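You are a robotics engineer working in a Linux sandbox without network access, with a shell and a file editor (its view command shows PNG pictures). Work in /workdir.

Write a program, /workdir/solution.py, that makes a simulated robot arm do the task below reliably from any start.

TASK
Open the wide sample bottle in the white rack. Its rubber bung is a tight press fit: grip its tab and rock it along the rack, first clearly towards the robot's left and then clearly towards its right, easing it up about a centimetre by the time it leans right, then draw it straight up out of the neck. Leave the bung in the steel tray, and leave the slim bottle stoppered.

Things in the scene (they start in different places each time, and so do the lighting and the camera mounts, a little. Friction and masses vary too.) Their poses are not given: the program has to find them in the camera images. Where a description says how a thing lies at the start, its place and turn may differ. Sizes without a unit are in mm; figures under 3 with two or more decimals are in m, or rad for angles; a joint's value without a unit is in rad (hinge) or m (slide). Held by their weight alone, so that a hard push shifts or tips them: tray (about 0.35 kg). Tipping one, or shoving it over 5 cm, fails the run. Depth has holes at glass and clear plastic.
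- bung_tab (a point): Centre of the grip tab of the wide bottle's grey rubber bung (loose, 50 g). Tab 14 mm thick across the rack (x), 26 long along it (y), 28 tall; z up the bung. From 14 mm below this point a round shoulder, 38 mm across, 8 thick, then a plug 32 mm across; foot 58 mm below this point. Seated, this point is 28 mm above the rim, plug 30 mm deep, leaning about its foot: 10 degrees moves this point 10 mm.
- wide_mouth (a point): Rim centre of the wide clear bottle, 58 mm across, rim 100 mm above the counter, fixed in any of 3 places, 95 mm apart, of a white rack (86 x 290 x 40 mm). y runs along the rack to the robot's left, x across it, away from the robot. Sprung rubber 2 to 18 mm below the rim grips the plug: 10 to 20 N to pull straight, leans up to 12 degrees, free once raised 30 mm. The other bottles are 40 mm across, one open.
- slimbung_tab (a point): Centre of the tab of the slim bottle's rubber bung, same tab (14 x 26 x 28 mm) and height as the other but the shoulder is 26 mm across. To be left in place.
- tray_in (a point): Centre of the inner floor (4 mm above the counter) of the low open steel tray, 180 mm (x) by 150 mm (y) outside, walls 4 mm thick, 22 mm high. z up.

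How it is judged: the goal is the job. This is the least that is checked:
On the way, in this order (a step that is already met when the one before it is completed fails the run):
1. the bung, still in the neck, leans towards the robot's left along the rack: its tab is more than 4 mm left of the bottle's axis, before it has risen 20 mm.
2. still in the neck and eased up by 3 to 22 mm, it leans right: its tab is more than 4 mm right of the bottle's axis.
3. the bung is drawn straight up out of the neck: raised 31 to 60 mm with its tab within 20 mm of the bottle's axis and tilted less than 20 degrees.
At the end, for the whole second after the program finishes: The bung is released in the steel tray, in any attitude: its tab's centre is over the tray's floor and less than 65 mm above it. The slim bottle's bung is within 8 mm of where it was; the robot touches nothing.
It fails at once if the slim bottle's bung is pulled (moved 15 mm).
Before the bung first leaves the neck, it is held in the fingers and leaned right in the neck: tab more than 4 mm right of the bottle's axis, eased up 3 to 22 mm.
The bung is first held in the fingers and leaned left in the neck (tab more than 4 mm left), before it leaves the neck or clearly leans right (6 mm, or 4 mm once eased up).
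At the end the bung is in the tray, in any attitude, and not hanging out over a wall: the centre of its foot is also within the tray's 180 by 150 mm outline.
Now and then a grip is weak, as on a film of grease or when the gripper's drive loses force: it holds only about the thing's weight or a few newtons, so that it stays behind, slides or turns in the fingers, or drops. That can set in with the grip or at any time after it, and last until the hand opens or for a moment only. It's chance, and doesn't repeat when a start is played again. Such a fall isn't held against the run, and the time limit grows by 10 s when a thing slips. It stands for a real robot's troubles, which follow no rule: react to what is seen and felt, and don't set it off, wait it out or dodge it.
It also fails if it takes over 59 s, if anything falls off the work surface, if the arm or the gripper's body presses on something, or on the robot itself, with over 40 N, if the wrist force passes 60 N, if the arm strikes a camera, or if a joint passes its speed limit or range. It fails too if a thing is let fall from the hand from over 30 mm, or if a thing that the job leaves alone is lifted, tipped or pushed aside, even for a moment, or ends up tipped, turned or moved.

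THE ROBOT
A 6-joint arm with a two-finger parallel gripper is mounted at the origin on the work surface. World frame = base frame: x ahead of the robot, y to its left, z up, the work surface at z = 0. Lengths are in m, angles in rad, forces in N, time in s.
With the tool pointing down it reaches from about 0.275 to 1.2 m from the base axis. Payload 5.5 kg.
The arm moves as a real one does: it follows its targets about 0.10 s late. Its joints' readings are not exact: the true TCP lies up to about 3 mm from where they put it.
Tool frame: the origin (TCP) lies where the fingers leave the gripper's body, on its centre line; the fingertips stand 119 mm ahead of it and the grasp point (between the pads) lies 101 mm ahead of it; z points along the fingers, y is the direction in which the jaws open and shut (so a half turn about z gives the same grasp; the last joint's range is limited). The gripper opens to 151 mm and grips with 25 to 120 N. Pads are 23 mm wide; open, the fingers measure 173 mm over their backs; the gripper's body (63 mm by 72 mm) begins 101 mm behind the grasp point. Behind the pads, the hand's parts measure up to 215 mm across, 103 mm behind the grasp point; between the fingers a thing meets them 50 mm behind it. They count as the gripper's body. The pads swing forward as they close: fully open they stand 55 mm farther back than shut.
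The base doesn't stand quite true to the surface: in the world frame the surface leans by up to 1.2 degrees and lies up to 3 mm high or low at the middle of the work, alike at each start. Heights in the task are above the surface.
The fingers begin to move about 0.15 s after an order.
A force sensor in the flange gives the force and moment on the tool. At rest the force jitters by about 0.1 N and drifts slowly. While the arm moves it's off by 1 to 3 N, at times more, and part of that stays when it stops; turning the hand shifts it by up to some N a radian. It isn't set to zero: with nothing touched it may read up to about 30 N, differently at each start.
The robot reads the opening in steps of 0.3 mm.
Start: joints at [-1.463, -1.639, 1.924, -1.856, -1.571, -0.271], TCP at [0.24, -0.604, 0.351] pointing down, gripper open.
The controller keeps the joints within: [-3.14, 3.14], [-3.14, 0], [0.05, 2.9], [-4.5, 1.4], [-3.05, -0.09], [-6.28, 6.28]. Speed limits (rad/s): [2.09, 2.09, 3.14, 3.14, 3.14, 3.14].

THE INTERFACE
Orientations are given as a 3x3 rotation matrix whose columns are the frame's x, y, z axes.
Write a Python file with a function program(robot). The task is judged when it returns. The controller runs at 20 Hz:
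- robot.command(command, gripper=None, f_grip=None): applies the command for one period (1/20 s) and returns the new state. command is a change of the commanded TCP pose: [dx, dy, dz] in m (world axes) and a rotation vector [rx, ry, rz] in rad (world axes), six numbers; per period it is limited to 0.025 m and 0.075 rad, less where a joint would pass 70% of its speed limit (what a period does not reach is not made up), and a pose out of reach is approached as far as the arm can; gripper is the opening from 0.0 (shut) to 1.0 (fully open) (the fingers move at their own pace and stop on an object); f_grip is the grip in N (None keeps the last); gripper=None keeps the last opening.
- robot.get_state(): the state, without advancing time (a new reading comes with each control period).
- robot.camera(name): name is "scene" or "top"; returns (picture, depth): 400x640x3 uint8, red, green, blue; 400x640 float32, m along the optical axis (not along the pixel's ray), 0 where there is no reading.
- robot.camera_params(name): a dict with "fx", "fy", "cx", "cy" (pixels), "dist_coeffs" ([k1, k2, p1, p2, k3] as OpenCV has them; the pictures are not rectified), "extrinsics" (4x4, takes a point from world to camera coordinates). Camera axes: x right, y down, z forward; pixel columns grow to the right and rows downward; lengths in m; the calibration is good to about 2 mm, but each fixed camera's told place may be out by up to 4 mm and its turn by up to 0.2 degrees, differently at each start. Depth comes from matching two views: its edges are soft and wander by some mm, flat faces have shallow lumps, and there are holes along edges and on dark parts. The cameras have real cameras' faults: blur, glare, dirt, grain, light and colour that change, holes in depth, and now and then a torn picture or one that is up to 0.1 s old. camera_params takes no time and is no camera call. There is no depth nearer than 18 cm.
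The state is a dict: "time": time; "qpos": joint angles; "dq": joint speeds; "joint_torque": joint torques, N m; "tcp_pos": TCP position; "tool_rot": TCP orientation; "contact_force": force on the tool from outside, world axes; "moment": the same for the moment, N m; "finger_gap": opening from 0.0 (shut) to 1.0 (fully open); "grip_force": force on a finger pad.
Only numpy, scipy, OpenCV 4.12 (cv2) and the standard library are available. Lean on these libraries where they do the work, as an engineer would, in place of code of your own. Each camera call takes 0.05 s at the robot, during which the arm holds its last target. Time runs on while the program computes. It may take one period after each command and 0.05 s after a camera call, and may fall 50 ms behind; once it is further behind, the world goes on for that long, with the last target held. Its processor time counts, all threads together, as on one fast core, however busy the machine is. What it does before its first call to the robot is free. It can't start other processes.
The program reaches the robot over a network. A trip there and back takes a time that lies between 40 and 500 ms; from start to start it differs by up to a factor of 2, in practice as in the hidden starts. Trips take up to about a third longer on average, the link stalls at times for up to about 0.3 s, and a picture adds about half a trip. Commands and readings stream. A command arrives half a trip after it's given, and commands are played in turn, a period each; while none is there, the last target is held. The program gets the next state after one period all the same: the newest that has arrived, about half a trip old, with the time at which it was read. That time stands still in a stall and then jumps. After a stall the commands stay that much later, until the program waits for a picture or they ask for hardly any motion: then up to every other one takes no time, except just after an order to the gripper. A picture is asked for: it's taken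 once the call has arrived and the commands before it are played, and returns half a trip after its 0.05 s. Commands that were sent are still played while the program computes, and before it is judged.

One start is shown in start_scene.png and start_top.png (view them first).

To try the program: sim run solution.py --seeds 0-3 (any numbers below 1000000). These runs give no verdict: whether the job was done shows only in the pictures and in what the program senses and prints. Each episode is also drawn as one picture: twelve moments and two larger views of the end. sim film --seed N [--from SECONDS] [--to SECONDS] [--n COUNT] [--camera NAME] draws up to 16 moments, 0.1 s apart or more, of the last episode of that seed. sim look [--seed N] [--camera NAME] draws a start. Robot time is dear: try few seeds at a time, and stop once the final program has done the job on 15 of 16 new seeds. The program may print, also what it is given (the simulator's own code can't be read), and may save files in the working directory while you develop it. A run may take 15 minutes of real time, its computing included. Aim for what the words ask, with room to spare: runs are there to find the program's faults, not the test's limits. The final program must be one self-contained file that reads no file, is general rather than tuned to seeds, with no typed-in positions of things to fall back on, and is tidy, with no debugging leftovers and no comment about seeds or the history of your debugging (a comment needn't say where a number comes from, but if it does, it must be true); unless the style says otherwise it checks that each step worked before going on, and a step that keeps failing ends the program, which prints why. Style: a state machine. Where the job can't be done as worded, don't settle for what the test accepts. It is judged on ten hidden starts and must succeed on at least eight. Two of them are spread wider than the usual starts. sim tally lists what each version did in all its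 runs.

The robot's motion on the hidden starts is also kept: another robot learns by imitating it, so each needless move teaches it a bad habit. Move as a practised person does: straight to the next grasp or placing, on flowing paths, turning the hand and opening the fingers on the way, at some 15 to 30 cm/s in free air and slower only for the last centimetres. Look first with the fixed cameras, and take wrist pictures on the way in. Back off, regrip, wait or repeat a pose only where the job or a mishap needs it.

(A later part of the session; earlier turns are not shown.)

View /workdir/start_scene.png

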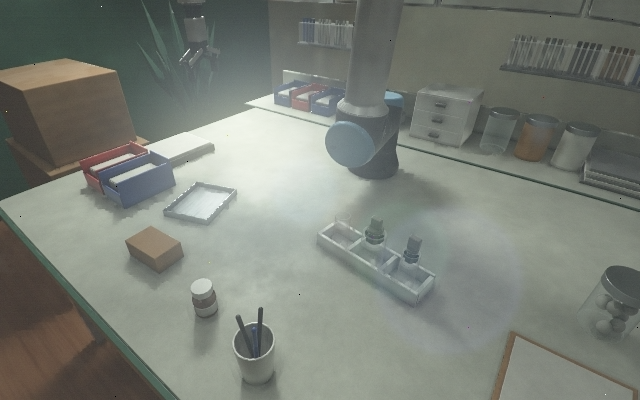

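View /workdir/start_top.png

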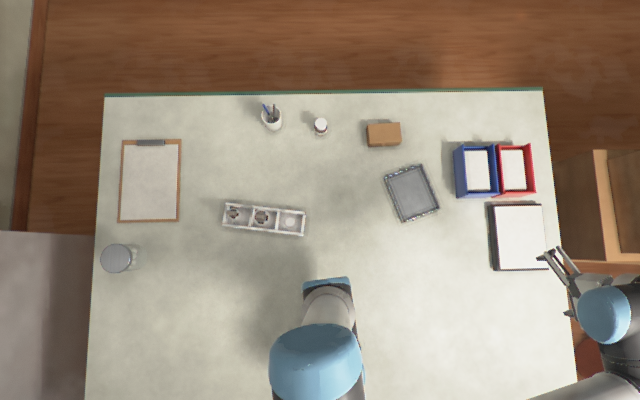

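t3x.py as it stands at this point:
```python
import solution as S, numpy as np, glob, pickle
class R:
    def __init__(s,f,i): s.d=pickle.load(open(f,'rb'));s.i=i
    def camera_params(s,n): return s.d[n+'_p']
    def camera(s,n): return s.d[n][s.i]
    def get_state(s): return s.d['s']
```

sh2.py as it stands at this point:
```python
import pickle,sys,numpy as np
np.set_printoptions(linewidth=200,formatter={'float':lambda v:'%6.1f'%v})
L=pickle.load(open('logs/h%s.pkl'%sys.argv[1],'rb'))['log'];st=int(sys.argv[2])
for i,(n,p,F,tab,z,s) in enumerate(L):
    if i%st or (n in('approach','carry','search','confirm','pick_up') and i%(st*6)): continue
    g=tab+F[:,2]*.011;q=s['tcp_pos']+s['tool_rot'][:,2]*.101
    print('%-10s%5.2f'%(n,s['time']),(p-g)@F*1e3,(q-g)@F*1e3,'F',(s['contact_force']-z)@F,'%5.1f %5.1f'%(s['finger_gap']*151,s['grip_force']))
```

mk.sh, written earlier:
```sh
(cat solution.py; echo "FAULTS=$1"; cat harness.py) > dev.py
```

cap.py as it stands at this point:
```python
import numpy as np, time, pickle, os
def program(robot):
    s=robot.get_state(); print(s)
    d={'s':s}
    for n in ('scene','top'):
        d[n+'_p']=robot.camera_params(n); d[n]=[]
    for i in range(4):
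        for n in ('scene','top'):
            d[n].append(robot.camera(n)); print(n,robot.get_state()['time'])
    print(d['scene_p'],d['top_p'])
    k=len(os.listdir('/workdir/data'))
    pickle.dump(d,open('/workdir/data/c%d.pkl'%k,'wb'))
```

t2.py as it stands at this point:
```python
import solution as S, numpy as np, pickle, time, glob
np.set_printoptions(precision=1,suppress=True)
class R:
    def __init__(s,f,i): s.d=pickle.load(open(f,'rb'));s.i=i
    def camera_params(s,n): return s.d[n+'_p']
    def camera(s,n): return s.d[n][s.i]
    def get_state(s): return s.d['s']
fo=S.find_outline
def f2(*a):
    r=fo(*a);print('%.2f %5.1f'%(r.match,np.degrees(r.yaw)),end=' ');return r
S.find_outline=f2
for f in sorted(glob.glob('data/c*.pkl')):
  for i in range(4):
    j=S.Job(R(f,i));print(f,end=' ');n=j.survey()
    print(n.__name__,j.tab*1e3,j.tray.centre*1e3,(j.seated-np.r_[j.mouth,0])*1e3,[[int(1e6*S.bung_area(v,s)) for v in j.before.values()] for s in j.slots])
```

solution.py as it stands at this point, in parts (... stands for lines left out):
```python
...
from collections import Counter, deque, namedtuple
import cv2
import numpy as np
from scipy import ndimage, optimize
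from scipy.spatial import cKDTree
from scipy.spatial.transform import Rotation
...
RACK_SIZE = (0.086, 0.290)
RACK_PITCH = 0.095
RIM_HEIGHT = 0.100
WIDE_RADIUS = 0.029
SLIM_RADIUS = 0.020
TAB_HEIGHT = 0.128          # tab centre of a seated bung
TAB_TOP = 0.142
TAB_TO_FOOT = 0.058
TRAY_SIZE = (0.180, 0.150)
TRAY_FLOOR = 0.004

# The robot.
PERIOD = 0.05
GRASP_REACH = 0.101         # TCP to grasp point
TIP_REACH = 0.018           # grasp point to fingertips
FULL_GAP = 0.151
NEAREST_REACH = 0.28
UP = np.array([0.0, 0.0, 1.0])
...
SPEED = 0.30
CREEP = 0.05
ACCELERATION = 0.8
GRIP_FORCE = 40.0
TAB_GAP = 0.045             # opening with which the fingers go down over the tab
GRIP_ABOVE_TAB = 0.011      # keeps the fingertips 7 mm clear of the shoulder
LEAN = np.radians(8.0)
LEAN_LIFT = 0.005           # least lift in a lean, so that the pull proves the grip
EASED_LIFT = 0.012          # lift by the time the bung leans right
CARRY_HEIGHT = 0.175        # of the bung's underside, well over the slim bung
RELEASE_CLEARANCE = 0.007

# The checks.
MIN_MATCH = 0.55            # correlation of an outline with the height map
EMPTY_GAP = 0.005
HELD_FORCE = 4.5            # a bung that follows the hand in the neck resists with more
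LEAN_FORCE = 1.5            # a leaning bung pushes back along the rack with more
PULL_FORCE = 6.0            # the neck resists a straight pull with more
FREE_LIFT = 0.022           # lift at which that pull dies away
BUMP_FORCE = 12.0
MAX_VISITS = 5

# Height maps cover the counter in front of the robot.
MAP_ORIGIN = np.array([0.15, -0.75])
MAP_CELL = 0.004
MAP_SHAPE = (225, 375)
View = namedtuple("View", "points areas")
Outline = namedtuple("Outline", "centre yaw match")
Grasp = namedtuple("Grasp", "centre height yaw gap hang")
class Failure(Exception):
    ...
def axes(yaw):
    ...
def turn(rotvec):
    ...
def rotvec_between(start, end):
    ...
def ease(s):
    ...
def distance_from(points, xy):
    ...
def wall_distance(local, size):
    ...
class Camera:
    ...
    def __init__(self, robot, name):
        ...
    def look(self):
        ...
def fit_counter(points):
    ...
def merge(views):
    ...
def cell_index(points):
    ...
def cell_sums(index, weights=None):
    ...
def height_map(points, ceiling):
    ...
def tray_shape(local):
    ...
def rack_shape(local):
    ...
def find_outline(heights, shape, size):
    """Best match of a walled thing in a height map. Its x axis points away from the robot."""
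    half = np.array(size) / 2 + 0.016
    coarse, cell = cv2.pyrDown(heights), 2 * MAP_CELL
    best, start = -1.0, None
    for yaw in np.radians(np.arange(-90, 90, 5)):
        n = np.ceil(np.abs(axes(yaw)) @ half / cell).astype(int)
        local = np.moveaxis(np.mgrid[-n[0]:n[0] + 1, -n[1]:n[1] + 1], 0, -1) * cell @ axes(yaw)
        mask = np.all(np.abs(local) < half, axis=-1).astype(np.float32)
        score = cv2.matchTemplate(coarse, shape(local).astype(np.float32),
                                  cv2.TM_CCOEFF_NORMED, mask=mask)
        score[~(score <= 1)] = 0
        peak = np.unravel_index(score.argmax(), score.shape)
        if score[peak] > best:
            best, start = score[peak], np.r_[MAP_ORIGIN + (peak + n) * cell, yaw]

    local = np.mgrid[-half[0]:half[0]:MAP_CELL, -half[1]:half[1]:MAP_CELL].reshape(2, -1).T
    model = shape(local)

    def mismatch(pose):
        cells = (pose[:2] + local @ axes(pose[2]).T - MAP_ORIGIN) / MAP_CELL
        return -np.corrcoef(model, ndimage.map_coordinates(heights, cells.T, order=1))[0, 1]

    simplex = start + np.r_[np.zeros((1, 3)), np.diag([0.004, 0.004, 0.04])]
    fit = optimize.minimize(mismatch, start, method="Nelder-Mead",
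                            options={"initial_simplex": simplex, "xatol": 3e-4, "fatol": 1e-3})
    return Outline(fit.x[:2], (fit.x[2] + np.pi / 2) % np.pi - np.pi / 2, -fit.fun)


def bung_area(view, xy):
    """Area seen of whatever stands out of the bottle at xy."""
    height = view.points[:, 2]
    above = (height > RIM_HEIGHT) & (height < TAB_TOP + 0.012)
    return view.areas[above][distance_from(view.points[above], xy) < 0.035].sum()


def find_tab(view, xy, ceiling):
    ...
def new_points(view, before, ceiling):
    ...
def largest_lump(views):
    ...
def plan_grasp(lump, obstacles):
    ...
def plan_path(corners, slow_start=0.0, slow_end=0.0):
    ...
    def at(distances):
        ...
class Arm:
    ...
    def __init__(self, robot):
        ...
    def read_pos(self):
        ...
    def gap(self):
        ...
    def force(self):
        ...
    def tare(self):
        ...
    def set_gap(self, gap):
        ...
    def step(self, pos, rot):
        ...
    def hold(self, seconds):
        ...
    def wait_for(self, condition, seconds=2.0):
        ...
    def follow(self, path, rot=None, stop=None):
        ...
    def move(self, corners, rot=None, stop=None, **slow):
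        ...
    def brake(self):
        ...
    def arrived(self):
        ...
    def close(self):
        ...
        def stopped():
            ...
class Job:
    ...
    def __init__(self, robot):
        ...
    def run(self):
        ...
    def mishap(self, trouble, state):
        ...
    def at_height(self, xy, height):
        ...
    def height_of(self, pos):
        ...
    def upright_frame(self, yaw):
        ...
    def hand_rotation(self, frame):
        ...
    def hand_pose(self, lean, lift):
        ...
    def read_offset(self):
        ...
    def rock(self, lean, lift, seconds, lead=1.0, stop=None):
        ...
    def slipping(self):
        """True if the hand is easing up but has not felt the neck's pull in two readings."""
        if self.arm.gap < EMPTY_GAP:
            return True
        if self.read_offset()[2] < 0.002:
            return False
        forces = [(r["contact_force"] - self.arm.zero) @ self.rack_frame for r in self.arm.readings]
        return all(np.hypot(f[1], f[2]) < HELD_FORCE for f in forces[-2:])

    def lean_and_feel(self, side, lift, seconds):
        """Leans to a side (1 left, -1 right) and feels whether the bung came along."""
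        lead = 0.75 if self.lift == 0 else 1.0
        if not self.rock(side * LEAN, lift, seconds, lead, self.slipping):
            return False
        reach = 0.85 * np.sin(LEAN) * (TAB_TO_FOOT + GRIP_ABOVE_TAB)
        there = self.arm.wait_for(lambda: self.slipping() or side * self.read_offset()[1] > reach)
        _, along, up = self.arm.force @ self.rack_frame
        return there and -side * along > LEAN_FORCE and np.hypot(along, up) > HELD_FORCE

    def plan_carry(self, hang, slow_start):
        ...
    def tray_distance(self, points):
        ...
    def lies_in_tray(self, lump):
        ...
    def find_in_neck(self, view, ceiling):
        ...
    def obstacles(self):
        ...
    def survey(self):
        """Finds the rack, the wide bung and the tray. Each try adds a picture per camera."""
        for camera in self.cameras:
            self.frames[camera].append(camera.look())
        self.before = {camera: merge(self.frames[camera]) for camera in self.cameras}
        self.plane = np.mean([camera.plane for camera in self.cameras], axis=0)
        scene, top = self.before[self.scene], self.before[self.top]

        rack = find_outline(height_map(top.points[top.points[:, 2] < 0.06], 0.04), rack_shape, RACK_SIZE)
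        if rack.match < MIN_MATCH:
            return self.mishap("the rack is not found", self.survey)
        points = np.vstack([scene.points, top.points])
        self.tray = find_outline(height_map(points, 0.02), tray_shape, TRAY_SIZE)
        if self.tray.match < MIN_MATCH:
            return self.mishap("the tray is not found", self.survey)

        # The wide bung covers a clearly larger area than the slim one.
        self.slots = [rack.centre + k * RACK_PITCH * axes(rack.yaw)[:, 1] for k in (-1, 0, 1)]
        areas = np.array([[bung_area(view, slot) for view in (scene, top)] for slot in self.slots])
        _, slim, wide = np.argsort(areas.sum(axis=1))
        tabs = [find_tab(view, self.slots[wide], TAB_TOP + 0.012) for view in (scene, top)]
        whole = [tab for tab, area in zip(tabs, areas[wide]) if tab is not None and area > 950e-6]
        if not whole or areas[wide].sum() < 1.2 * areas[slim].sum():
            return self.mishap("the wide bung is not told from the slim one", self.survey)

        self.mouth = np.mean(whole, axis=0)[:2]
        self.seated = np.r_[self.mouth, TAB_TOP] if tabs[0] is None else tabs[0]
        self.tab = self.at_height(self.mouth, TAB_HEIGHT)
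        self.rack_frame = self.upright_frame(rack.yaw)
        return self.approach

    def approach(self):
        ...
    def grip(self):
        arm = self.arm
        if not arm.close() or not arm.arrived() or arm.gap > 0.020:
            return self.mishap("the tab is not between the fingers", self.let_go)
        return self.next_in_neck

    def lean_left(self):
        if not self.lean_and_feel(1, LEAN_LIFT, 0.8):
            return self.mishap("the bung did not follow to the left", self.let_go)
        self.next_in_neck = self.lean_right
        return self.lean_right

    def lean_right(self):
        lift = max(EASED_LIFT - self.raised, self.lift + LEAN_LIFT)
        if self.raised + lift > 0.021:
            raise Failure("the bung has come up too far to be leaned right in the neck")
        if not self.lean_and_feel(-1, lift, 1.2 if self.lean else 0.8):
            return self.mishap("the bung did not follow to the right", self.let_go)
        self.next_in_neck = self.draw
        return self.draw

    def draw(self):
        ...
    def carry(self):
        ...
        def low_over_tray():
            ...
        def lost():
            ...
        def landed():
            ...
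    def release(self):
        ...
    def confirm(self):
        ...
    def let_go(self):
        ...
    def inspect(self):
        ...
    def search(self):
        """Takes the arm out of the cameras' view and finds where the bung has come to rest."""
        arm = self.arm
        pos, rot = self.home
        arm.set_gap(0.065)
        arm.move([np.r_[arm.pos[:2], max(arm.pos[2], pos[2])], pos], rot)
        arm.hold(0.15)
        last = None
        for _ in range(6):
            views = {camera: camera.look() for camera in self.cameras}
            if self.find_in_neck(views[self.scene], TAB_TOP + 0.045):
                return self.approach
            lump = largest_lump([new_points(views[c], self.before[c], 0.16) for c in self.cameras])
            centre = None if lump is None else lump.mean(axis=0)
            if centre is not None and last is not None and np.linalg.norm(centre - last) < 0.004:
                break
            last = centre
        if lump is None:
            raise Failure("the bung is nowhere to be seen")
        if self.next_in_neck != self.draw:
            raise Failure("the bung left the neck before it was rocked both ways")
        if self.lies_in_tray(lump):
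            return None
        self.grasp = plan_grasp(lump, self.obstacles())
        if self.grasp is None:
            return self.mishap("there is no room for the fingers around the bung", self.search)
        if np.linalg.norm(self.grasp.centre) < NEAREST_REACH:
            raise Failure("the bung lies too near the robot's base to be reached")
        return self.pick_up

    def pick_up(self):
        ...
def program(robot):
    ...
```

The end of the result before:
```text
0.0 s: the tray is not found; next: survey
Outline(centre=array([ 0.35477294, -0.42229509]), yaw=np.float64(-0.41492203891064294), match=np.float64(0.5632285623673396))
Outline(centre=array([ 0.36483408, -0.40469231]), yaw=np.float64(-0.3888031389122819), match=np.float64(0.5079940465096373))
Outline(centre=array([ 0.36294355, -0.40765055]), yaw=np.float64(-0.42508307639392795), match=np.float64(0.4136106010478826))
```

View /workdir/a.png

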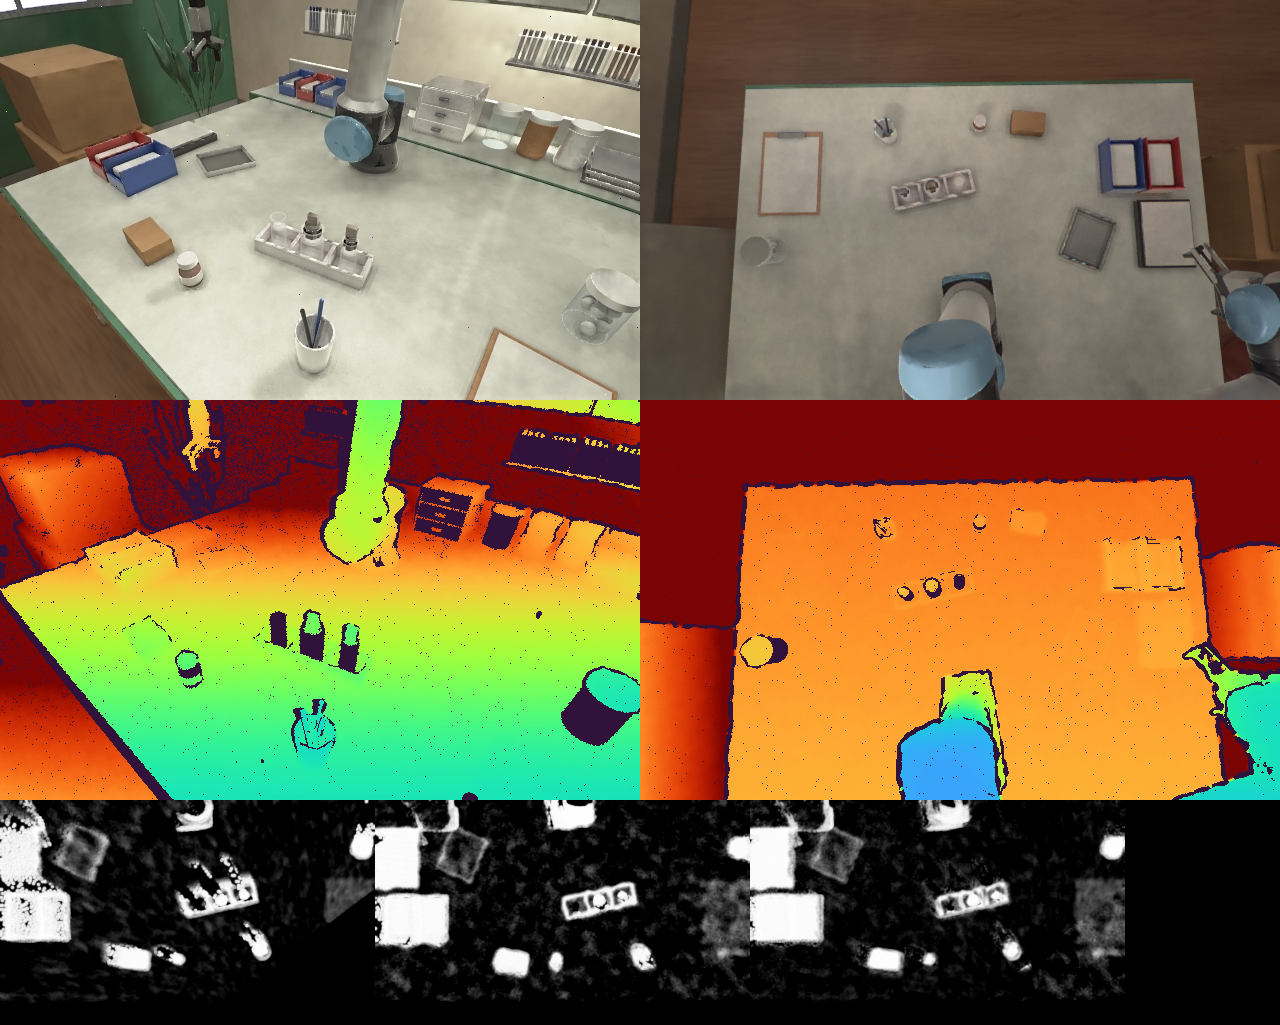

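```bash
cd /workdir; sed -i 's/range(4)/range(2)/; s/; print(.*//; /print(d/d' cap.py; sim run cap.py --seeds 200-219 | tail -1
cat > t5.py <<'E'
import solution as S, numpy as np, glob
from t3x import R
np.set_printoptions(precision=0,suppress=True)
for k in range(len(glob.glob('data/*'))):
    r=R('data/c%d.pkl'%k,0);V=[S.Camera(r,n).look().points for n in('scene','top')];V=[p[p[:,2]<.16] for p in V];o='%2d'%k
    for cap in(.02,.012):
        T=[S.find_outline(S.height_map(p,cap),S.tray_shape,S.TRAY_SIZE) for p in V];Fa=[]
        for p,t in zip(V,T):
            p=p.copy();p[S.distance_from(p,t.centre)<.13,2]=0;Fa.append(S.find_outline(S.height_map(p,cap),S.tray_shape,S.TRAY_SIZE))
        o+=' | %.2f %.2f d%s false %.2f %.2f d%4d'%(T[0].match,T[1].match,(T[0].centre-T[1].centre)*1e3,Fa[0].match,Fa[1].match,1e3*np.linalg.norm(Fa[0].centre-Fa[1].centre))
    rk=S.find_outline(S.height_map(V[1][V[1][:,2]<.06],.04),S.rack_shape,S.RACK_SIZE)
    print(o,T[1].centre*1e3,'rack %.2f'%rk.match,rk.centre*1e3,int(np.degrees(rk.yaw)))
E
python3 t5.py
```

```text
20 run
 0 | 0.67 0.56 d[-12.  -5.] false 0.32 0.33 d 733 | 0.66 0.55 d[-12.  -6.] false 0.32 0.35 d 613 [ 417. -140.] rack 0.78 [631.  51.] -17
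 1 | 0.71 0.70 d[-16.  -3.] false 0.37 0.33 d 407 | 0.70 0.71 d[-16.  -3.] false 0.37 0.33 d 407 [ 537. -174.] rack 0.78 [469. 125.] -13
 2 | 0.67 0.68 d[-9. -2.] false 0.37 0.30 d   3 | 0.65 0.68 d[-10.  -2.] false 0.38 0.29 d  95 [ 518. -297.] rack 0.80 [482.  28.] 2
 3 | 0.69 0.66 d[-7. -5.] false 0.37 0.30 d   5 | 0.66 0.65 d[-8. -5.] false 0.37 0.29 d   2 [ 461. -210.] rack 0.75 [488. 250.] -14
 4 | 0.70 0.63 d[ -5. -11.] false 0.32 0.34 d1279 | 0.66 0.63 d[ -6. -12.] false 0.33 0.34 d1283 [ 540. -206.] rack 0.75 [583. 110.] 15
 5 | 0.67 0.70 d[-13.  -3.] false 0.34 0.33 d  15 | 0.64 0.69 d[-13.  -3.] false 0.35 0.31 d  14 [ 579. -276.] rack 0.76 [431. 189.] -8
 6 | 0.69 0.64 d[-4. -3.] false 0.36 0.33 d 718 | 0.67 0.64 d[-5. -4.] false 0.37 0.33 d 718 [ 561. -311.] rack 0.74 [617.  16.] -3
 7 | 0.74 0.55 d[-5. -9.] false 0.36 0.32 d 704 | 0.71 0.54 d[ -6. -10.] false 0.38 0.29 d 685 [ 417. -182.] rack 0.74 [547. 173.] -7
 8 | 0.56 0.66 d[-10. -18.] false 0.35 0.33 d 317 | 0.55 0.66 d[-10. -18.] false 0.36 0.33 d 318 [ 365. -405.] rack 0.77 [551. 145.] 13
 9 | 0.69 0.66 d[-3.  1.] false 0.35 0.32 d 709 | 0.63 0.66 d[-3. -0.] false 0.36 0.32 d 709 [ 529. -358.] rack 0.72 [650.  85.] -10
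10 | 0.70 0.74 d[-10.  -6.] false 0.36 0.31 d  15 | 0.66 0.73 d[-11.  -8.] false 0.36 0.29 d  10 [ 601. -360.] rack 0.78 [515. 167.] 7
11 | 0.64 0.67 d[-9.  2.] false 0.35 0.29 d 984 | 0.62 0.66 d[-10.   1.] false 0.35 0.29 d 982 [ 532. -308.] rack 0.76 [553.  33.] 3
12 | 0.65 0.69 d[-5. -7.] false 0.37 0.29 d 867 | 0.60 0.69 d[-6. -7.] false 0.38 0.29 d  91 [ 531. -278.] rack 0.76 [642. 233.] -8
13 | 0.70 0.67 d[-14.  -7.] false 0.37 0.28 d 470 | 0.66 0.66 d[-15.  -8.] false 0.38 0.28 d 470 [ 544. -210.] rack 0.76 [615. 144.] -6
14 | 0.67 0.74 d[-12.  -7.] false 0.37 0.35 d 708 | 0.61 0.74 d[-12.  -8.] false 0.37 0.33 d 708 [ 556. -333.] rack 0.70 [575. 229.] -9
15 | 0.66 0.64 d[-10.  -8.] false 0.32 0.32 d  12 | 0.03 0.63 d[349. 803.] false 0.03 0.30 d1203 [ 505. -264.] rack 0.78 [438. 145.] -10
16 | 0.68 0.69 d[-8. -5.] false 0.35 0.33 d 897 | 0.65 0.69 d[-8. -5.] false 0.36 0.33 d 897 [ 486. -263.] rack 0.76 [610. 208.] 2
17 | 0.73 0.65 d[-9. -2.] false 0.36 0.28 d  90 | 0.70 0.64 d[-9. -3.] false 0.36 0.29 d 783 [ 483. -202.] rack 0.79 [552. 156.] -16
18 | 0.73 0.65 d[-7. -5.] false 0.37 0.34 d 480 | 0.68 0.64 d[-8. -5.] false 0.37 0.34 d 480 [ 565. -165.] rack 0.76 [470. 260.] 0
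19 | 0.73 0.62 d[-5.  4.] false 0.38 0.32 d  14 | 0.67 0.61 d[-5.  3.] false 0.39 0.32 d1275 [ 546. -274.] rack 0.79 [436. 101.] 4
20 | 0.70 0.72 d[-3. -8.] false 0.37 0.30 d 416 | 0.66 0.72 d[-4. -8.] false 0.38 0.30 d 418 [ 616. -282.] rack 0.74 [469.  12.] 4
21 | 0.74 0.70 d[-13.  -4.] false 0.36 0.33 d 700 | 0.71 0.69 d[-14.  -5.] false 0.36 0.35 d 699 [ 539. -240.] rack 0.78 [414. 103.] 10
22 | 0.59 0.54 d[-3. -4.] false 0.34 0.29 d 489 | 0.59 0.53 d[-4. -4.] false 0.34 0.36 d 620 [ 390. -259.] rack 0.80 [472.  40.] 13
23 | 0.72 0.59 d[-7. -9.] false 0.39 0.33 d 878 | 0.67 0.58 d[ -8. -10.] false 0.40 0.33 d 878 [ 513. -206.] rack 0.76 [590. 209.] -3
24 | 0.65 0.68 d[-5. -1.] false 0.35 0.44 d 770 | 0.62 0.67 d[-5. -1.] false 0.36 0.41 d 770 [ 457. -360.] rack 0.79 [443.  50.] 11
25 | 0.66 0.66 d[ -3. -12.] false 0.35 0.34 d 727 | 0.65 0.66 d[ -4. -13.] false 0.35 0.31 d 464 [ 362. -248.] rack 0.72 [513. 241.] 2
26 | 0.67 0.59 d[-7.  4.] false 0.36 0.31 d 676 | 0.64 0.58 d[-8.  3.] false 0.36 0.31 d 250 [ 398. -316.] rack 0.77 [643. 130.] 4
27 | 0.65 0.62 d[-5. -6.] false 0.34 0.31 d  10 | 0.62 0.62 d[-6. -6.] false 0.34 0.29 d   8 [ 544. -248.] rack 0.75 [601. 120.] 3
28 | 0.69 0.63 d[-10.  -3.] false 0.37 0.35 d 735 | 0.66 0.62 d[-10.  -2.] false 0.38 0.33 d 736 [ 537. -306.] rack 0.80 [588. 212.] 16
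numpy/lib/_function_base_impl.py:3065: RuntimeWarning: invalid value encountered in divide
  c /= stddev[:, None]
numpy/lib/_function_base_impl.py:3066: RuntimeWarning: invalid value encountered in divide
  c /= stddev[None, :]
```

```bash
cd /workdir; python3 - <<'E'
s=open('solution.py').read()
def r(a,b):
    global s
    assert s.count(a)==1,a
    s=s.replace(a,b)
r("MIN_MATCH = 0.55 ","MIN_MATCH = 0.50 ")
r("LEAN_FORCE = 1.5            # a leaning bung pushes back along the rack with more\n","")
r("""    best, start = -1.0, None
""","""    coarse[::2, ::2] += 0.001       # correlation is undefined where a map is perfectly flat
    best, start = -1.0, None
""")
r("        score[~(score <= 1)] = 0\n","        score[~np.isfinite(score)] = 0\n")
r("""def bung_area(""",'''def find_tray(scene, top):
    """The tray's outline, or None. The views are matched apart, as they may differ by 2 cm."""
    found = [find_outline(height_map(view.points[view.points[:, 2] < 0.16], 0.02), tray_shape, TRAY_SIZE)
             for view in (scene, top)]
    best = max(found, key=lambda outline: outline.match)
    if best.match < MIN_MATCH:
        return None
    centres = np.array([outline.centre for outline in found])
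    if np.linalg.norm(centres[0] - centres[1]) > 0.03:
        return best
    return best._replace(centre=np.average(centres, axis=0, weights=(1, 2)))


def bung_area(''')
r("""        points = np.vstack([scene.points, top.points])
        self.tray = find_outline(height_map(points, 0.02), tray_shape, TRAY_SIZE)
        if self.tray.match < MIN_MATCH:
""","""        self.tray = find_tray(scene, top)
        if self.tray is None:
""")
r("self.read_offset()[2] < 0.002","self.read_offset()[2] < 0.0015")
r('''and feels whether the bung came along."""''','''while easing up. False if the bung did not come along."""''')
r("""        _, along, up = self.arm.force @ self.rack_frame
        return there and -side * along > LEAN_FORCE and np.hypot(along, up) > HELD_FORCE
""","""        return there and not self.slipping()
""")
r("""            return self.mishap("the tab is not between the fingers", self.let_go)
        return self.next_in_neck
""",'''            return self.mishap("the tab is not between the fingers", self.let_go)
        if self.next_in_neck != self.draw and self.raised > EASED_LIFT:
            return self.press_back
        return self.next_in_neck

    def press_back(self):
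        """Pushes a bung that slips have left high back down, so that it is rocked well in the neck."""
        self.rock(0.0, EASED_LIFT - LEAN_LIFT - self.raised, 0.6)
        if not self.arm.wait_for(lambda: self.read_offset()[2] < self.lift + 0.001):
            return self.mishap("the bung did not go back down", self.let_go)
        self.tab = self.tab + self.lift * self.rack_frame[:, 2]
        self.raised, self.lift = self.raised + self.lift, 0.0
        return self.next_in_neck
''')
r("""        if self.raised + lift > 0.021:
            raise Failure("the bung has come up too far to be leaned right in the neck")
""","")
r("""        if self.next_in_neck != self.draw:
            raise Failure("the bung left the neck before it was rocked both ways")
""","""        if self.next_in_neck != self.draw:
            print("The bung left the neck before it was felt to lean both ways.")
""")
open('solution.py','w').write(s)
E
sed -i 's/for i in range(4)/for i in range(2)/' t2.py; python3 t2.py | cut -c6-170 | awk 'NR%2==1 || !/approach/'
sh mk.sh "[('lean_right',20,99,15),('lean_right',38,99,15)]"; sim run dev.py --seeds 105;  python3 sh2.py 12 2 | grep -E "^press|^lean_r|^draw"|tail -42
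```

```text
c0.pkl 0.78 -17.3 0.67   8.4 0.56   9.6 approach [653.7 146.7 128.7] [ 412.9 -142.1] [ -2.2  -1.8 140.1] [[0, 0], [782, 507], [1195, 1056]]
c1.pkl 0.78 -13.5 0.71 -18.5 0.70 -17.4 approach [487.1 218.6 124.2] [ 531.8 -174.5] [ -1.8  -0.7 140.1] [[769, 511], [0, 0], [1120, 1181]]
c10.pkl 0.78   7.1 0.70  -4.6 0.74  -5.3 approach [502.3 262.6 123.7] [ 596.9 -361.9] [  0.6  -0.9 140.5] [[0, 0], [896, 508], [1360, 1146]]
c11.pkl 0.76   3.2 0.64   0.6 0.67   1.4 approach [554.3  33.2 126.7] [ 528.7 -306.8] [ -0.7   2.1 136.4] [[832, 497], [1108, 1029], [0, 0]]
c12.pkl 0.76  -8.8 0.65 -21.7 0.69 -22.4 approach [628.9 136.8 128.7] [ 529.5 -280. ] [  4.   -1.  138.9] [[1200, 1269], [900, 606], [0, 0]]
c13.pkl 0.76  -6.9 0.70   0.2 0.67   0.4 approach [611.1 143.4 121. ] [ 539.4 -212.8] [ -1.8  -0.  140.1] [[0, 0], [1192, 1256], [907, 715]]
c14.pkl 0.70  -9.8 0.67   0.4 0.74  -0.9 approach [572.6 227.7 128.5] [ 551.6 -335.3] [  0.8   0.7 139.9] [[891, 628], [1263, 1283], [0, 0]]
c15.pkl 0.78 -10.7 0.66  -6.0 0.64  -6.6 approach [439.1 142.2 127.9] [ 502.  -267.1] [  1.5  -1.4 138.2] [[870, 566], [1116, 1112], [0, 0]]
c16.pkl 0.76   2.6 0.68 -22.4 0.69 -21.1 approach [609.8 207.6 127.8] [ 483.1 -264.2] [  1.5  -1.4 140.2] [[867, 589], [1321, 1124], [0, 0]]
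c17.pkl 0.79 -16.4 0.73  13.1 0.65  13.5 approach [551.3 160.7 126.8] [ 480.3 -203. ] [  1.1   2.9 137.8] [[0, 0], [1198, 1351], [951, 655]]
c18.pkl 0.76   0.9 0.73   5.9 0.65   6.5 approach [473.  166.5 125.9] [ 563.1 -166.6] [  0.6  -0.8 138.5] [[1221, 1178], [0, 0], [1012, 674]]
c19.pkl 0.79   4.4 0.73  20.2 0.62  18.0 approach [442.9  12.  127.2] [ 544.1 -272.6] [  1.4   2.9 140.3] [[1315, 1129], [0, 0], [916, 611]]
c2.pkl 0.80   2.7 0.67 -22.5 0.68 -20.5 approach [488.  -65.5 128.9] [ 515.  -297.8] [ -1.9   0.5 137.4] [[1315, 1248], [0, 0], [977, 511]]
c20.pkl 0.74   4.6 0.70  22.0 0.72  20.7 approach [473.   12.7 125.3] [ 614.6 -284.2] [ -0.9   0.8 134.8] [[836, 586], [991, 1204], [0, 0]]
c21.pkl 0.78  10.7 0.74  -8.1 0.70  -8.6 approach [395.4 198.8 128.3] [ 534.3 -241.5] [  0.6   0.9 135.5] [[775, 464], [0, 0], [1166, 1267]]
c22.pkl 0.80  13.6 0.59  -9.6 0.54  -9.8 approach [475.2  41.1 124. ] [ 388.3 -260.1] [  4.3   2.2 135.6] [[953, 527], [1032, 1122], [0, 0]]
c23.pkl 0.76  -3.5 0.72  -5.0 0.59  -3.6 approach [581.5 110.7 124.3] [ 510.4 -208.6] [  5.   -0.2 139.1] [[1183, 1083], [878, 548], [0, 0]]
c24.pkl 0.79  11.7 0.65   3.9 0.68   1.3 approach [462.5 -41.5 126. ] [ 455.2 -360.2] [  2.3   2.5 134.2] [[1188, 1152], [0, 0], [911, 522]]
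c25.pkl 0.72   2.8 0.66  11.8 0.66   9.6 approach [512.2 238.  127. ] [ 360.6 -251.6] [  1.8  -2.6 138.7] [[889, 543], [1214, 1257], [0, 0]]
c26.pkl 0.77   4.3 0.67   0.6 0.59   1.8 approach [650.9  41.3 132.8] [ 395.5 -314.3] [ -0.5   5.  141. ] [[1287, 1180], [875, 490], [0, 0]]
c27.pkl 0.75   3.5 0.65 -16.8 0.62 -17.4 approach [589.8 213.8 127.5] [ 541.8 -249.5] [  2.6   1.1 142.3] [[788, 658], [0, 0], [1265, 1245]]
c28.pkl 0.80  16.6 0.69 -11.1 0.63 -12.5 approach [585.6 212.5 120.3] [ 533.2 -307.2] [  0.2  -1.1 141.4] [[840, 551], [1340, 1305], [0, 0]]
c3.pkl 0.75 -14.7 0.69  -6.0 0.66  -7.3 approach [486.8 251.8 127. ] [ 458.5 -211.4] [  1.8   0.2 139.5] [[736, 486], [1170, 1198], [0, 0]]
c4.pkl 0.75  15.3 0.70  21.8 0.63  23.6 approach [583.3 103.9 125.5] [ 537.7 -210.1] [  2.3  -1.4 138.6] [[911, 640], [1230, 1072], [0, 0]]
c5.pkl 0.76  -8.9 0.67  -0.3 0.70  -0.1 approach [413.3  97.1 124.4] [ 574.5 -276.5] [  0.9  -0.  139. ] [[1273, 1234], [0, 0], [889, 610]]
c6.pkl 0.74  -3.6 0.69 -16.4 0.64 -15.2 approach [624.4 112.9 131.2] [ 559.5 -312.5] [  4.3   1.7 138.9] [[828, 548], [0, 0], [1208, 1281]]
c7.pkl 0.74  -7.5 0.74  15.9 0.55  17.5 approach [558.  267.2 125.6] [ 414.9 -184.8] [  2.5  -1.2 139.4] [[0, 0], [932, 635], [1208, 1266]]
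c8.pkl 0.77  13.0 0.56 -23.8 0.66 -22.5 approach [547.9 137.8 125.6] [ 361.6 -410.5] [ -0.3  -5.1 142. ] [[0, 0], [1304, 1207], [954, 692]]
c9.pkl 0.72 -10.7 0.69   6.1 0.66   6.4 approach [669.1 182.3 132. ] [ 528.1 -357.8] [  4.6   5.1 140.5] [[0, 0], [810, 525], [1086, 1298]]
seed 105: ran (21.83 s, 0.64 s of it while the program computed)
  peaks (forces smoothed over 0.04 s; joint_speed as a share of its limit): {'wrist_N': 14.08, 'joint_speed': 0.33}
  printed:
    inject lean_right 20
    10.4 s: the bung is not seen in the tray; next: search
    The bung is in the tray.
    log 12 {'approach': 123, 'grip': 21, 'lean_left': 17, 'lean_right': 24, 'draw': 41, 'carry': 63, 'release': 14, 'confirm': 26, 'search': 47}
seed 105 drawn, picture: /workdir/pics/film_50_105.png
1 run
lean_right 5.43 [  -0.0    9.6    4.3] [  -1.0    9.0    3.0] F [  -2.5   -2.8   -8.9]  11.1  40.5
lean_right 5.53 [   0.0    9.2    5.0] [  -1.0    9.5    3.4] F [  -1.9   -2.4   -9.6]  11.1  40.4
lean_right 5.62 [  -0.0    8.2    5.7] [  -1.0    9.3    3.9] F [  -2.2   -1.3   -9.4]  11.1  40.5
lean_right 5.73 [   0.0    6.6    6.4] [  -1.0    8.4    4.6] F [  -1.9   -0.4   -9.6]  11.1  40.5
lean_right 5.83 [   0.0    4.6    7.2] [  -1.0    7.0    5.4] F [  -2.0   -0.1   -9.5]  11.1  40.5
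lean_right 5.93 [   0.0    2.4    7.9] [  -0.9    5.1    6.1] F [  -2.0    0.7   -9.2]  11.1  40.6
lean_right 6.03 [  -0.0   -0.0    8.5] [  -0.9    2.9    6.9] F [  -1.9    1.2   -8.9]  11.1  40.7
lean_right 6.13 [  -0.0   -2.4    9.0] [  -0.8    0.6    7.5] F [  -0.5    1.2   -7.4]  11.1  40.7
lean_right 6.23 [   0.0   -4.6    9.5] [  -0.8   -1.8    8.1] F [  -1.3    1.7   -7.2]  11.1  40.8
lean_right 6.33 [   0.0   -6.6    9.9] [  -0.7   -4.0    8.7] F [  -1.1    1.5   -6.7]  11.1  40.8
lean_right 6.43 [   0.0   -8.2   10.3] [  -0.7   -6.0    9.1] F [  -0.4    2.2   -6.5]  11.1  40.8
lean_right 6.53 [   0.0   -9.2   10.8] [  -0.7   -7.6    9.5] F [  -0.4    1.0   -8.0]  11.1  40.6
draw       6.62 [   0.0   -9.6   11.3] [  -0.4   -8.8   10.2] F [  -0.8   -1.0   -0.2]  14.9   0.6
draw       6.73 [  -0.0   -8.9   12.1] [  -0.2   -9.5   11.0] F [  -0.7   -0.9   -0.6]  14.9   0.6
draw       6.83 [   0.0   -7.1   13.0] [  -0.2   -9.0   11.8] F [  -0.6   -2.1   -0.8]  14.9   0.5
draw       6.93 [  -0.0   -4.8   13.8] [  -0.2   -7.5   12.7] F [  -0.9   -2.0   -0.6]  14.9   0.5
draw       7.03 [  -0.0   -2.5   14.6] [  -0.1   -5.4   13.5] F [  -0.4   -1.0   -0.5]  14.9   0.5
draw       7.13 [   0.0   -0.7   15.3] [  -0.2   -2.8   14.4] F [  -1.2   -1.6   -0.1]  14.9   0.5
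draw       7.23 [  -0.0   -0.0   16.0] [  -0.2   -1.0   15.1] F [  -1.1   -0.3   -0.6]  14.9   0.5
draw       7.33 [  -0.0   -0.0   18.7] [  -0.2    0.0   16.0] F [  -0.8    0.1   -1.3]  14.9   0.4
draw       7.43 [  -0.0   -0.0   23.6] [  -0.2    0.2   18.5] F [   0.1   -0.0   -1.1]  14.9   0.3
draw       7.53 [  -0.0   -0.0   28.5] [  -0.1    0.1   22.9] F [  -0.1    0.5   -0.6]  14.9   0.2
draw       7.63 [  -0.0   -0.0   36.1] [  -0.1    0.0   28.0] F [   0.4    0.6   -0.9]  14.9   0.0
draw       7.72 [  -0.0   -0.0   51.3] [  -0.2    0.1   34.7] F [   0.4    0.4   -2.0]  14.9   0.0
draw       7.83 [   0.1   -2.2   72.8] [  -0.3    0.1   49.8] F [  -0.4    0.9   -2.1]  14.9   0.0
draw      17.07 [   0.0    0.0    0.0] [  -0.4    0.0   -0.3] F [  -3.8   -0.5    1.3]  11.7  39.8
draw      17.18 [  -0.0   -0.0    2.7] [  -0.5    0.1   -0.1] F [  -2.2   -0.8   -4.8]  11.4  39.6
draw      17.27 [  -0.0    0.0    7.6] [  -1.0    0.3    1.7] F [  -2.7   -0.3   -9.5]  11.4  39.8
draw      17.38 [   0.0   -0.0   12.6] [  -1.1    0.3    6.1] F [  -2.8   -0.5   -8.7]  11.4  40.1
draw      17.48 [   0.0    0.0   20.1] [  -0.9    0.2   11.2] F [  -3.5   -0.1   -4.1]  11.4  41.2
draw      17.57 [   0.0   -0.0   35.3] [  -0.5    0.2   19.3] F [  -0.1   -0.8   -2.3]  11.4  40.2
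draw      17.68 [   0.0   -1.0   57.9] [  -0.3    0.1   33.8] F [   0.5   -0.8   -2.6]  11.4  40.2
draw      17.77 [   0.4  -13.4   78.0] [  -0.1   -1.7   54.9] F [   0.0    2.0   -0.2]  11.4  40.2
```

```bash
cd /workdir; python3 - <<'E'
s=open('solution.py').read()
def r(a,b):
    global s
    assert s.count(a)==1,a
    s=s.replace(a,b)
r("        self.plane = np.mean([camera.plane for camera in self.cameras], axis=0)\n","")
r("""        self.mouth = np.mean(whole""","""        # Where the cameras put the counter further off level zero than it can be, the error is theirs.
        self.plane = np.mean([camera.plane for camera in self.cameras], axis=0)
        level = self.at_height((rack.centre + self.tray.centre) / 2, 0.0)[2]
        self.plane[2] += np.clip(level, -COUNTER_OFFSET, COUNTER_OFFSET) - level

        self.mouth = np.mean(whole""")
r("TRAY_FLOOR = 0.004\n","TRAY_FLOOR = 0.004\nCOUNTER_OFFSET = 0.003      # the most that the counter lies high or low amid the work\n")
open('solution.py','w').write(s)
E
sh mk.sh "[('lean_right',17,99,15),('lean_right',31,99,15),('lean_right',45,99,15)]"; sim run dev.py --seeds 3|grep -v drawn;  python3 sh2.py 13 2 | grep -E "^press|^lean_r|^draw"|tail -42
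sh mk.sh "[('carry',7,8,17)]"; sim run dev.py --seeds 219,103 |grep -v drawn
```

```text
seed 3: ran (26.77 s, 0.42 s of it while the program computed)
  peaks (forces smoothed over 0.04 s; joint_speed as a share of its limit): {'wrist_N': 18.49, 'joint_speed': 0.31}
  printed:
    4.3 s: the bung did not follow to the left; next: let_go
    inject lean_right 17
    8.9 s: the bung did not follow to the right; next: let_go
    inject lean_right 31
    16.2 s: the bung is not seen in the tray; next: search
    The bung is in the tray.
    log 13 {'approach': 142, 'grip': 40, 'lean_left': 24, 'let_go': 44, 'lean_right': 41, 'draw': 40, 'carry': 60, 'release': 14, 'confirm': 26, 'search': 44}
1 run
lean_right 7.86 [  -0.0    9.5    4.6] [  -1.1    9.4    3.1] F [  -3.9   -5.4   -9.9]  11.1  40.3
lean_right 7.96 [   0.0    8.8    5.1] [  -1.1    9.6    3.4] F [  -3.6   -5.0  -10.1]  11.1  40.3
lean_right 8.05 [  -0.0    7.5    5.7] [  -1.1    9.2    3.9] F [  -3.6   -4.1   -9.8]  11.1  40.4
lean_right 8.16 [  -0.0    5.7    6.4] [  -1.1    8.0    4.5] F [  -3.8   -2.9  -10.4]  11.1  40.4
lean_right 8.25 [   0.0    3.5    7.0] [  -1.1    6.5    5.1] F [  -3.7   -1.4  -10.1]  11.1  40.5
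lean_right 8.35 [  -0.0    1.2    7.5] [  -1.1    4.6    5.7] F [  -3.0   -1.0   -9.3]  11.1  40.5
lean_right 8.45 [  -0.0   -1.2    8.0] [  -1.1    2.3    6.3] F [  -3.5   -0.0   -9.3]  11.1  40.5
lean_right 8.56 [   0.0   -3.5    8.3] [  -1.0   -0.2    6.8] F [  -2.4    1.0   -9.2]  11.1  40.6
lean_right 8.65 [   0.0   -5.7    8.7] [  -1.0   -2.4    7.3] F [  -2.6    1.7   -7.8]  11.1  40.6
lean_right 8.74 [   0.0   -7.5    9.0] [  -0.9   -4.4    7.6] F [  -3.3    2.2   -8.1]  11.1  40.6
lean_right 8.85 [  -0.0   -8.8    9.3] [  -0.7   -6.5    8.1] F [  -1.6    1.0   -2.1]  14.9   0.8
lean_right11.62 [  -0.0   -0.1    0.6] [  -0.5    0.0   -0.3] F [  -5.3   -0.2    1.2]  11.7  40.1
lean_right11.73 [  -0.0   -0.9    1.4] [  -0.6    0.1   -0.2] F [  -4.1   -0.2   -2.4]  11.7  39.6
lean_right11.82 [   0.0   -2.2    2.1] [  -0.8   -0.0    0.2] F [  -3.4   -0.1   -7.2]  11.4  39.8
lean_right11.93 [   0.0   -3.9    2.6] [  -1.0   -0.8    0.7] F [  -2.9    0.9   -8.1]  11.4  39.8
lean_right12.03 [   0.0   -5.7    3.0] [  -1.0   -2.2    1.2] F [  -3.3    1.0   -8.8]  11.4  39.9
lean_right12.12 [  -0.0   -7.4    3.4] [  -1.0   -3.8    1.7] F [  -3.1    2.0   -8.5]  11.4  39.8
lean_right12.22 [   0.0   -8.7    3.7] [  -0.8   -5.7    2.3] F [  -2.3    2.0   -6.9]  14.9   4.5
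lean_right12.32 [  -0.0   -9.5    4.1] [  -0.8   -7.2    2.6] F [  -1.6    1.9   -7.9]  14.9   4.2
lean_right12.43 [  -0.0   -9.6    4.3] [  -0.8   -8.4    3.0] F [  -1.9    1.7   -7.6]  14.9   4.1
draw      12.53 [   0.0   -9.4    4.7] [  -0.8   -9.0    3.4] F [  -2.3    2.5   -7.9]  14.9   4.2
draw      12.62 [   0.0   -8.1    5.5] [  -0.8   -9.0    3.5] F [  -2.1    2.2   -8.2]  14.9   4.2
draw      12.72 [   0.0   -6.0    6.4] [  -0.8   -8.5    4.1] F [  -2.1    1.7   -8.1]  14.9   4.3
draw      12.82 [  -0.0   -3.6    7.2] [  -0.8   -7.1    4.9] F [  -2.4    0.9   -7.9]  14.9   4.5
draw      12.93 [   0.0   -1.5    8.0] [  -0.8   -4.9    5.8] F [  -1.5    0.0   -8.5]  14.9   4.7
draw      12.99 [  -0.0   -0.2    8.7] [  -0.8   -3.4    6.3] F [  -2.2    0.2   -7.9]  14.9   4.8
draw      13.12 [  -0.0   -0.0   10.2] [  -0.8   -0.7    7.3] F [  -2.6   -0.6   -7.9]  14.9   4.7
draw      13.22 [  -0.0    0.0   14.3] [  -0.9    0.4    8.1] F [  -2.2   -0.3   -8.4]  14.9   4.6
draw      13.32 [  -0.0   -0.0   19.3] [  -0.9    0.5   10.5] F [  -2.2   -0.2   -7.8]  14.9   4.8
draw      13.43 [  -0.0   -0.0   25.2] [  -0.6    0.3   15.2] F [  -3.7    1.1   -0.1]  14.9   7.2
draw      13.53 [  -0.0    0.0   37.8] [  -0.1    0.1   20.8] F [   0.3   -0.0   -1.6]  14.9   0.0
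draw      13.63 [   0.0   -0.4   58.2] [  -0.3    0.1   29.8] F [   0.2    0.0   -1.9]  14.9   0.0
draw      13.72 [   0.6  -11.1   77.4] [  -0.3    0.1   43.8] F [  -0.8   -0.2   -2.8]  14.9   0.0
draw      22.21 [   0.0   -0.0    1.2] [  -0.1   -0.0    0.0] F [  -2.0   -0.0    2.4]  11.7  41.2
draw      22.32 [   0.0    0.0    5.3] [  -0.3    0.1    1.2] F [  -0.3    0.3   -1.6]  11.7  40.9
draw      22.43 [  -0.0   -0.0   10.3] [  -0.1    0.1    5.5] F [  -0.5   -0.1   -1.5]  11.7  40.9
draw      22.52 [   0.0   -0.0   16.2] [  -0.0    0.0   10.1] F [  -0.0   -0.6   -1.7]  11.7  40.9
draw      22.62 [   0.0    0.0   28.9] [  -0.2    0.1   16.5] F [   0.0   -0.5   -2.8]  11.7  40.9
draw      22.72 [   0.0   -0.6   49.2] [  -0.3    0.2   29.0] F [   0.3   -0.4   -2.6]  11.7  40.9
seed 219: ran (26.16 s, 0.7 s of it while the program computed)
  peaks (forces smoothed over 0.04 s; joint_speed as a share of its limit): {'wrist_N': 12.32, 'joint_speed': 0.32}
  printed:
    6.1 s: the bung did not follow to the left; next: let_go
    inject carry 7
    13.7 s: the bung fell; next: search
    The bung is in the tray.
    log 15 {'approach': 91, 'grip': 25, 'lean_left': 28, 'let_go': 26, 'lean_right': 25, 'draw': 26, 'carry': 74, 'search': 48, 'pick_up': 84, 'release': 7, 'confirm': 17}
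seed 103: ran (22.17 s, 0.59 s of it while the program computed)
  peaks (forces smoothed over 0.04 s; joint_speed as a share of its limit): {'wrist_N': 8.67, 'joint_speed': 0.33}
  printed:
    inject carry 7
    9.9 s: the bung fell; next: search
    The bung is in the tray.
    log 14 {'approach': 70, 'grip': 12, 'lean_left': 20, 'lean_right': 27, 'draw': 27, 'carry': 78, 'search': 40, 'pick_up': 77, 'release': 10, 'confirm': 17}
2 run
```

```bash
cd /workdir; for k in 13 15; do python3 sh2.py $k 1 | grep -E "^lean_l|^let_go|^grip"|sed -n 8,30p; echo; done; python3 sh2.py 14 2 | grep -E "^lean"
```

```text
grip       3.85 [   0.0    0.0    0.0] [  -0.1   -0.0   -0.0] F [  -6.0   -0.3    4.6]  14.7   2.4
grip       3.89 [   0.0    0.0    0.0] [   0.0   -0.2    0.4] F [  -6.6    2.6   11.2]  11.4  41.2
grip       3.94 [   0.0    0.0    0.0] [   0.0   -0.1    0.3] F [  -6.0    1.6   10.2]  11.4  41.0
lean_left  3.99 [   0.0    0.0    0.0] [   0.0   -0.1    0.3] F [  -5.6    1.4    9.8]  11.4  40.9
lean_left  4.04 [   0.0    0.1    0.6] [  -0.0   -0.1    0.3] F [  -5.1   -0.5    5.9]  11.4  40.8
lean_left  4.09 [   0.0    0.4    1.0] [  -0.1   -0.1    0.3] F [  -3.4   -0.8    1.7]  11.4  40.2
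lean_left  4.14 [   0.0    0.9    1.4] [  -0.3    0.2    0.4] F [  -2.0   -0.9   -0.8]  13.8   6.8
lean_left  4.20 [   0.0    1.5    1.8] [  -0.2    0.5    0.9] F [  -0.9   -0.7    0.1]  14.1   2.0
lean_left  4.24 [   0.0    2.2    2.1] [  -0.2    0.9    1.2] F [  -1.3   -0.7   -0.1]  14.1   2.1
lean_left  4.29 [  -0.0    3.0    2.3] [  -0.2    1.5    1.6] F [  -1.2   -0.8    0.0]  14.1   2.0
let_go     4.34 [  -0.0    3.9    2.6] [  -0.2    2.2    1.9] F [  -2.1   -1.4   -0.4]  14.1   2.0
let_go     4.39 [  -0.0    3.9    2.6] [  -0.2    3.0    2.1] F [  -2.1   -0.3    0.1]  14.1   1.9
let_go     4.44 [  -0.0    3.9    2.6] [  -0.2    3.7    2.3] F [  -1.9    0.3    0.2]  14.1   1.8
let_go     4.49 [  -0.0    3.9    2.6] [  -0.2    4.0    2.4] F [  -1.8   -0.1    0.5]  14.1   1.8
let_go     4.55 [  -0.0    3.9    2.6] [  -0.1    4.1    2.5] F [  -0.0   -0.4    0.3]  20.6   0.0
let_go     4.59 [  -0.0    3.9    2.6] [  -0.0    4.0    2.6] F [   0.1   -0.7    0.4]  27.1   0.0
let_go     4.64 [  -0.0    3.9    2.6] [   0.0    4.0    2.6] F [  -0.3   -0.4    0.2]  35.3   0.0
let_go     4.69 [  -0.0    3.9    2.6] [   0.0    4.0    2.6] F [  -0.1   -0.3    0.3]  43.1   0.0
let_go     4.74 [  -0.0    3.9    3.5] [   0.0    3.9    2.6] F [  -0.0   -0.4    0.1]  45.0   0.0
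let_go     4.80 [  -0.0    3.7    6.2] [  -0.1    4.0    2.9] F [  -0.1    0.1   -1.2]  45.0   0.0
let_go     4.84 [  -0.0    3.4   10.7] [  -0.2    4.0    4.0] F [   0.1    0.8   -1.6]  45.0   0.0
let_go     4.89 [   0.0    3.0   17.0] [  -0.3    3.9    6.6] F [   0.1    1.2   -2.0]  45.0   0.0
let_go     4.94 [  -0.0    2.6   25.2] [  -0.3    3.7   11.0] F [  -0.5    0.1   -2.5]  45.0   0.0

grip       5.15 [   0.0   -0.0   -0.0] [  -0.1    0.0    0.4] F [  -0.8    0.1   -0.3]  45.0   0.0
grip       5.20 [   0.0   -0.0   -0.0] [  -0.1    0.0    0.0] F [  -0.6    0.1   -0.1]  45.0   0.0
grip       5.25 [   0.0   -0.0   -0.0] [  -0.1    0.0   -0.0] F [  -0.1   -0.0    0.1]  39.9   0.0
grip       5.31 [   0.0   -0.0   -0.0] [  -0.0    0.0   -0.0] F [   0.1   -0.2    0.4]  30.7   0.0
grip       5.35 [   0.0   -0.0   -0.0] [  -0.0    0.0   -0.0] F [   0.3    0.1    0.2]  23.9   0.0
grip       5.41 [   0.0   -0.0   -0.0] [  -0.0    0.0   -0.0] F [  -4.2   -0.3    5.0]  14.7   2.3
grip       5.45 [   0.0   -0.0   -0.0] [   0.2   -0.1    0.4] F [  -5.0    0.3    9.2]  11.9  41.8
grip       5.51 [   0.0   -0.0   -0.0] [   0.1   -0.0    0.3] F [  -4.0    0.3    8.0]  11.9  41.4
lean_left  5.55 [   0.0   -0.0   -0.0] [   0.1   -0.0    0.3] F [  -4.0    0.1    8.0]  11.9  41.4
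lean_left  5.60 [   0.0    0.1    0.6] [   0.1   -0.0    0.3] F [  -4.2    0.1    7.6]  11.9  41.4
lean_left  5.65 [  -0.0    0.4    1.0] [   0.1   -0.0    0.3] F [  -3.2   -0.4    6.2]  11.9  41.3
lean_left  5.71 [  -0.0    0.9    1.4] [   0.1   -0.0    0.3] F [  -3.5   -0.3    6.1]  11.9  41.3
lean_left  5.76 [   0.0    1.5    1.8] [  -0.1   -0.0    0.1] F [  -2.1   -0.5    3.1]  12.8  25.4
lean_left  5.81 [   0.0    2.2    2.1] [  -0.1    0.0    0.1] F [  -2.0   -0.6    2.5]  12.8  23.9
lean_left  5.85 [   0.0    3.0    2.3] [  -0.1    0.0    0.2] F [  -0.6   -0.9   -1.6]  12.8  23.3
lean_left  5.90 [   0.0    3.9    2.6] [  -0.2    0.2    0.4] F [  -0.5   -1.1   -1.7]  12.8  23.1
lean_left  5.96 [   0.0    4.8    2.8] [  -0.2    0.5    0.9] F [  -0.6   -1.7   -2.1]  12.8  22.8
lean_left  5.99 [   0.0    5.7    3.0] [  -0.2    0.7    1.1] F [  -0.5   -1.6   -2.3]  12.8  22.6
lean_left  6.05 [   0.0    6.6    3.2] [  -0.2    1.4    1.5] F [  -0.5   -2.2   -1.4]  12.8  22.3
lean_left  6.10 [   0.0    7.4    3.4] [  -0.2    2.1    1.8] F [  -0.5   -2.2   -0.9]  12.8  22.1
let_go     6.16 [   0.0    8.1    3.6] [  -0.2    3.0    2.2] F [  -1.2   -2.1   -0.9]  12.8  21.9
let_go     6.20 [   0.0    8.1    3.6] [  -0.2    3.7    2.4] F [  -0.9   -2.0   -1.3]  12.8  21.6
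let_go     6.26 [   0.0    8.1    3.6] [  -0.2    4.8    2.6] F [  -0.9   -2.2   -0.8]  12.8  21.2

lean_left  5.04 [  -0.0    0.0   -0.0] [   0.2   -0.1    0.3] F [  -3.4    0.4    7.4]  11.7  41.3
lean_left  5.13 [   0.0    0.4    1.0] [   0.2   -0.1    0.4] F [  -3.4    0.8    7.3]  11.7  41.3
lean_left  5.24 [   0.0    1.5    1.8] [   0.0    0.0    0.5] F [   0.2   -0.6   -2.6]  11.7  40.0
lean_left  5.33 [   0.0    3.0    2.3] [  -0.2    0.5    0.7] F [   1.4   -1.2   -6.8]  11.7  40.1
lean_left  5.44 [  -0.0    4.8    2.8] [  -0.4    1.7    1.3] F [   0.9   -2.0   -7.1]  11.7  40.1
lean_left  5.54 [  -0.0    6.6    3.2] [  -0.5    3.2    1.8] F [   0.6   -3.2   -7.4]  11.7  40.1
lean_left  5.61 [   0.0    8.1    3.6] [  -0.5    4.3    2.1] F [   0.8   -3.5   -7.7]  11.7  40.1
lean_left  5.61 [   0.0    9.2    3.9] [  -0.5    4.3    2.1] F [   0.8   -3.5   -7.7]  11.7  40.1
lean_left  5.84 [  -0.0    9.6    4.3] [  -0.6    7.8    2.9] F [  -0.2   -4.3   -6.9]  11.7  40.2
lean_left  5.94 [  -0.0    9.6    4.3] [  -0.6    8.0    3.0] F [  -0.6   -5.4   -6.7]  11.7  40.1
lean_right 6.04 [  -0.0    9.6    4.3] [  -0.5    8.6    3.2] F [  -0.1   -4.8   -7.2]  11.7  40.1
lean_right 6.15 [  -0.0    9.2    5.0] [  -0.6    9.3    3.6] F [  -0.4   -4.6   -7.2]  11.7  40.1
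lean_right 6.25 [   0.0    8.2    5.7] [  -0.6    9.4    3.8] F [  -0.2   -4.9   -7.1]  11.7  40.1
lean_right 6.35 [  -0.0    6.6    6.4] [  -0.6    9.2    4.1] F [   0.0   -3.6   -7.6]  11.7  40.1
lean_right 6.45 [  -0.0    4.6    7.2] [  -0.6    8.4    4.8] F [   0.6   -2.4   -7.4]  11.7  40.1
lean_right 6.55 [  -0.0    2.4    7.9] [  -0.6    7.1    5.6] F [   0.2   -1.8   -7.7]  11.7  40.2
lean_right 6.64 [  -0.0    0.0    8.5] [  -0.6    5.4    6.2] F [   0.5   -0.9   -7.0]  11.7  40.2
lean_right 6.74 [  -0.0   -2.4    9.0] [  -0.6    3.4    7.0] F [   0.3   -0.3   -6.9]  11.7  40.2
lean_right 6.84 [   0.0   -4.6    9.5] [  -0.5    1.1    7.6] F [   0.3    1.2   -6.6]  11.7  40.3
lean_right 6.94 [  -0.0   -6.6    9.9] [  -0.5   -1.3    8.2] F [   1.2    1.7   -7.8]  11.7  40.3
lean_right 7.05 [  -0.0   -8.2   10.3] [  -0.5   -3.7    8.8] F [   1.2    2.6   -6.8]  11.7  40.3
lean_right 7.14 [   0.0   -9.2   10.8] [  -0.5   -5.6    9.2] F [   0.7    2.9   -6.3]  11.7  40.3
lean_right 7.24 [  -0.0   -9.6   11.3] [  -0.4   -7.3    9.6] F [   0.7    3.2   -7.2]  11.7  40.3
lean_right 7.34 [  -0.0   -9.6   11.3] [  -0.5   -8.5   10.1] F [   1.3    3.0   -7.9]  11.7  40.2
```

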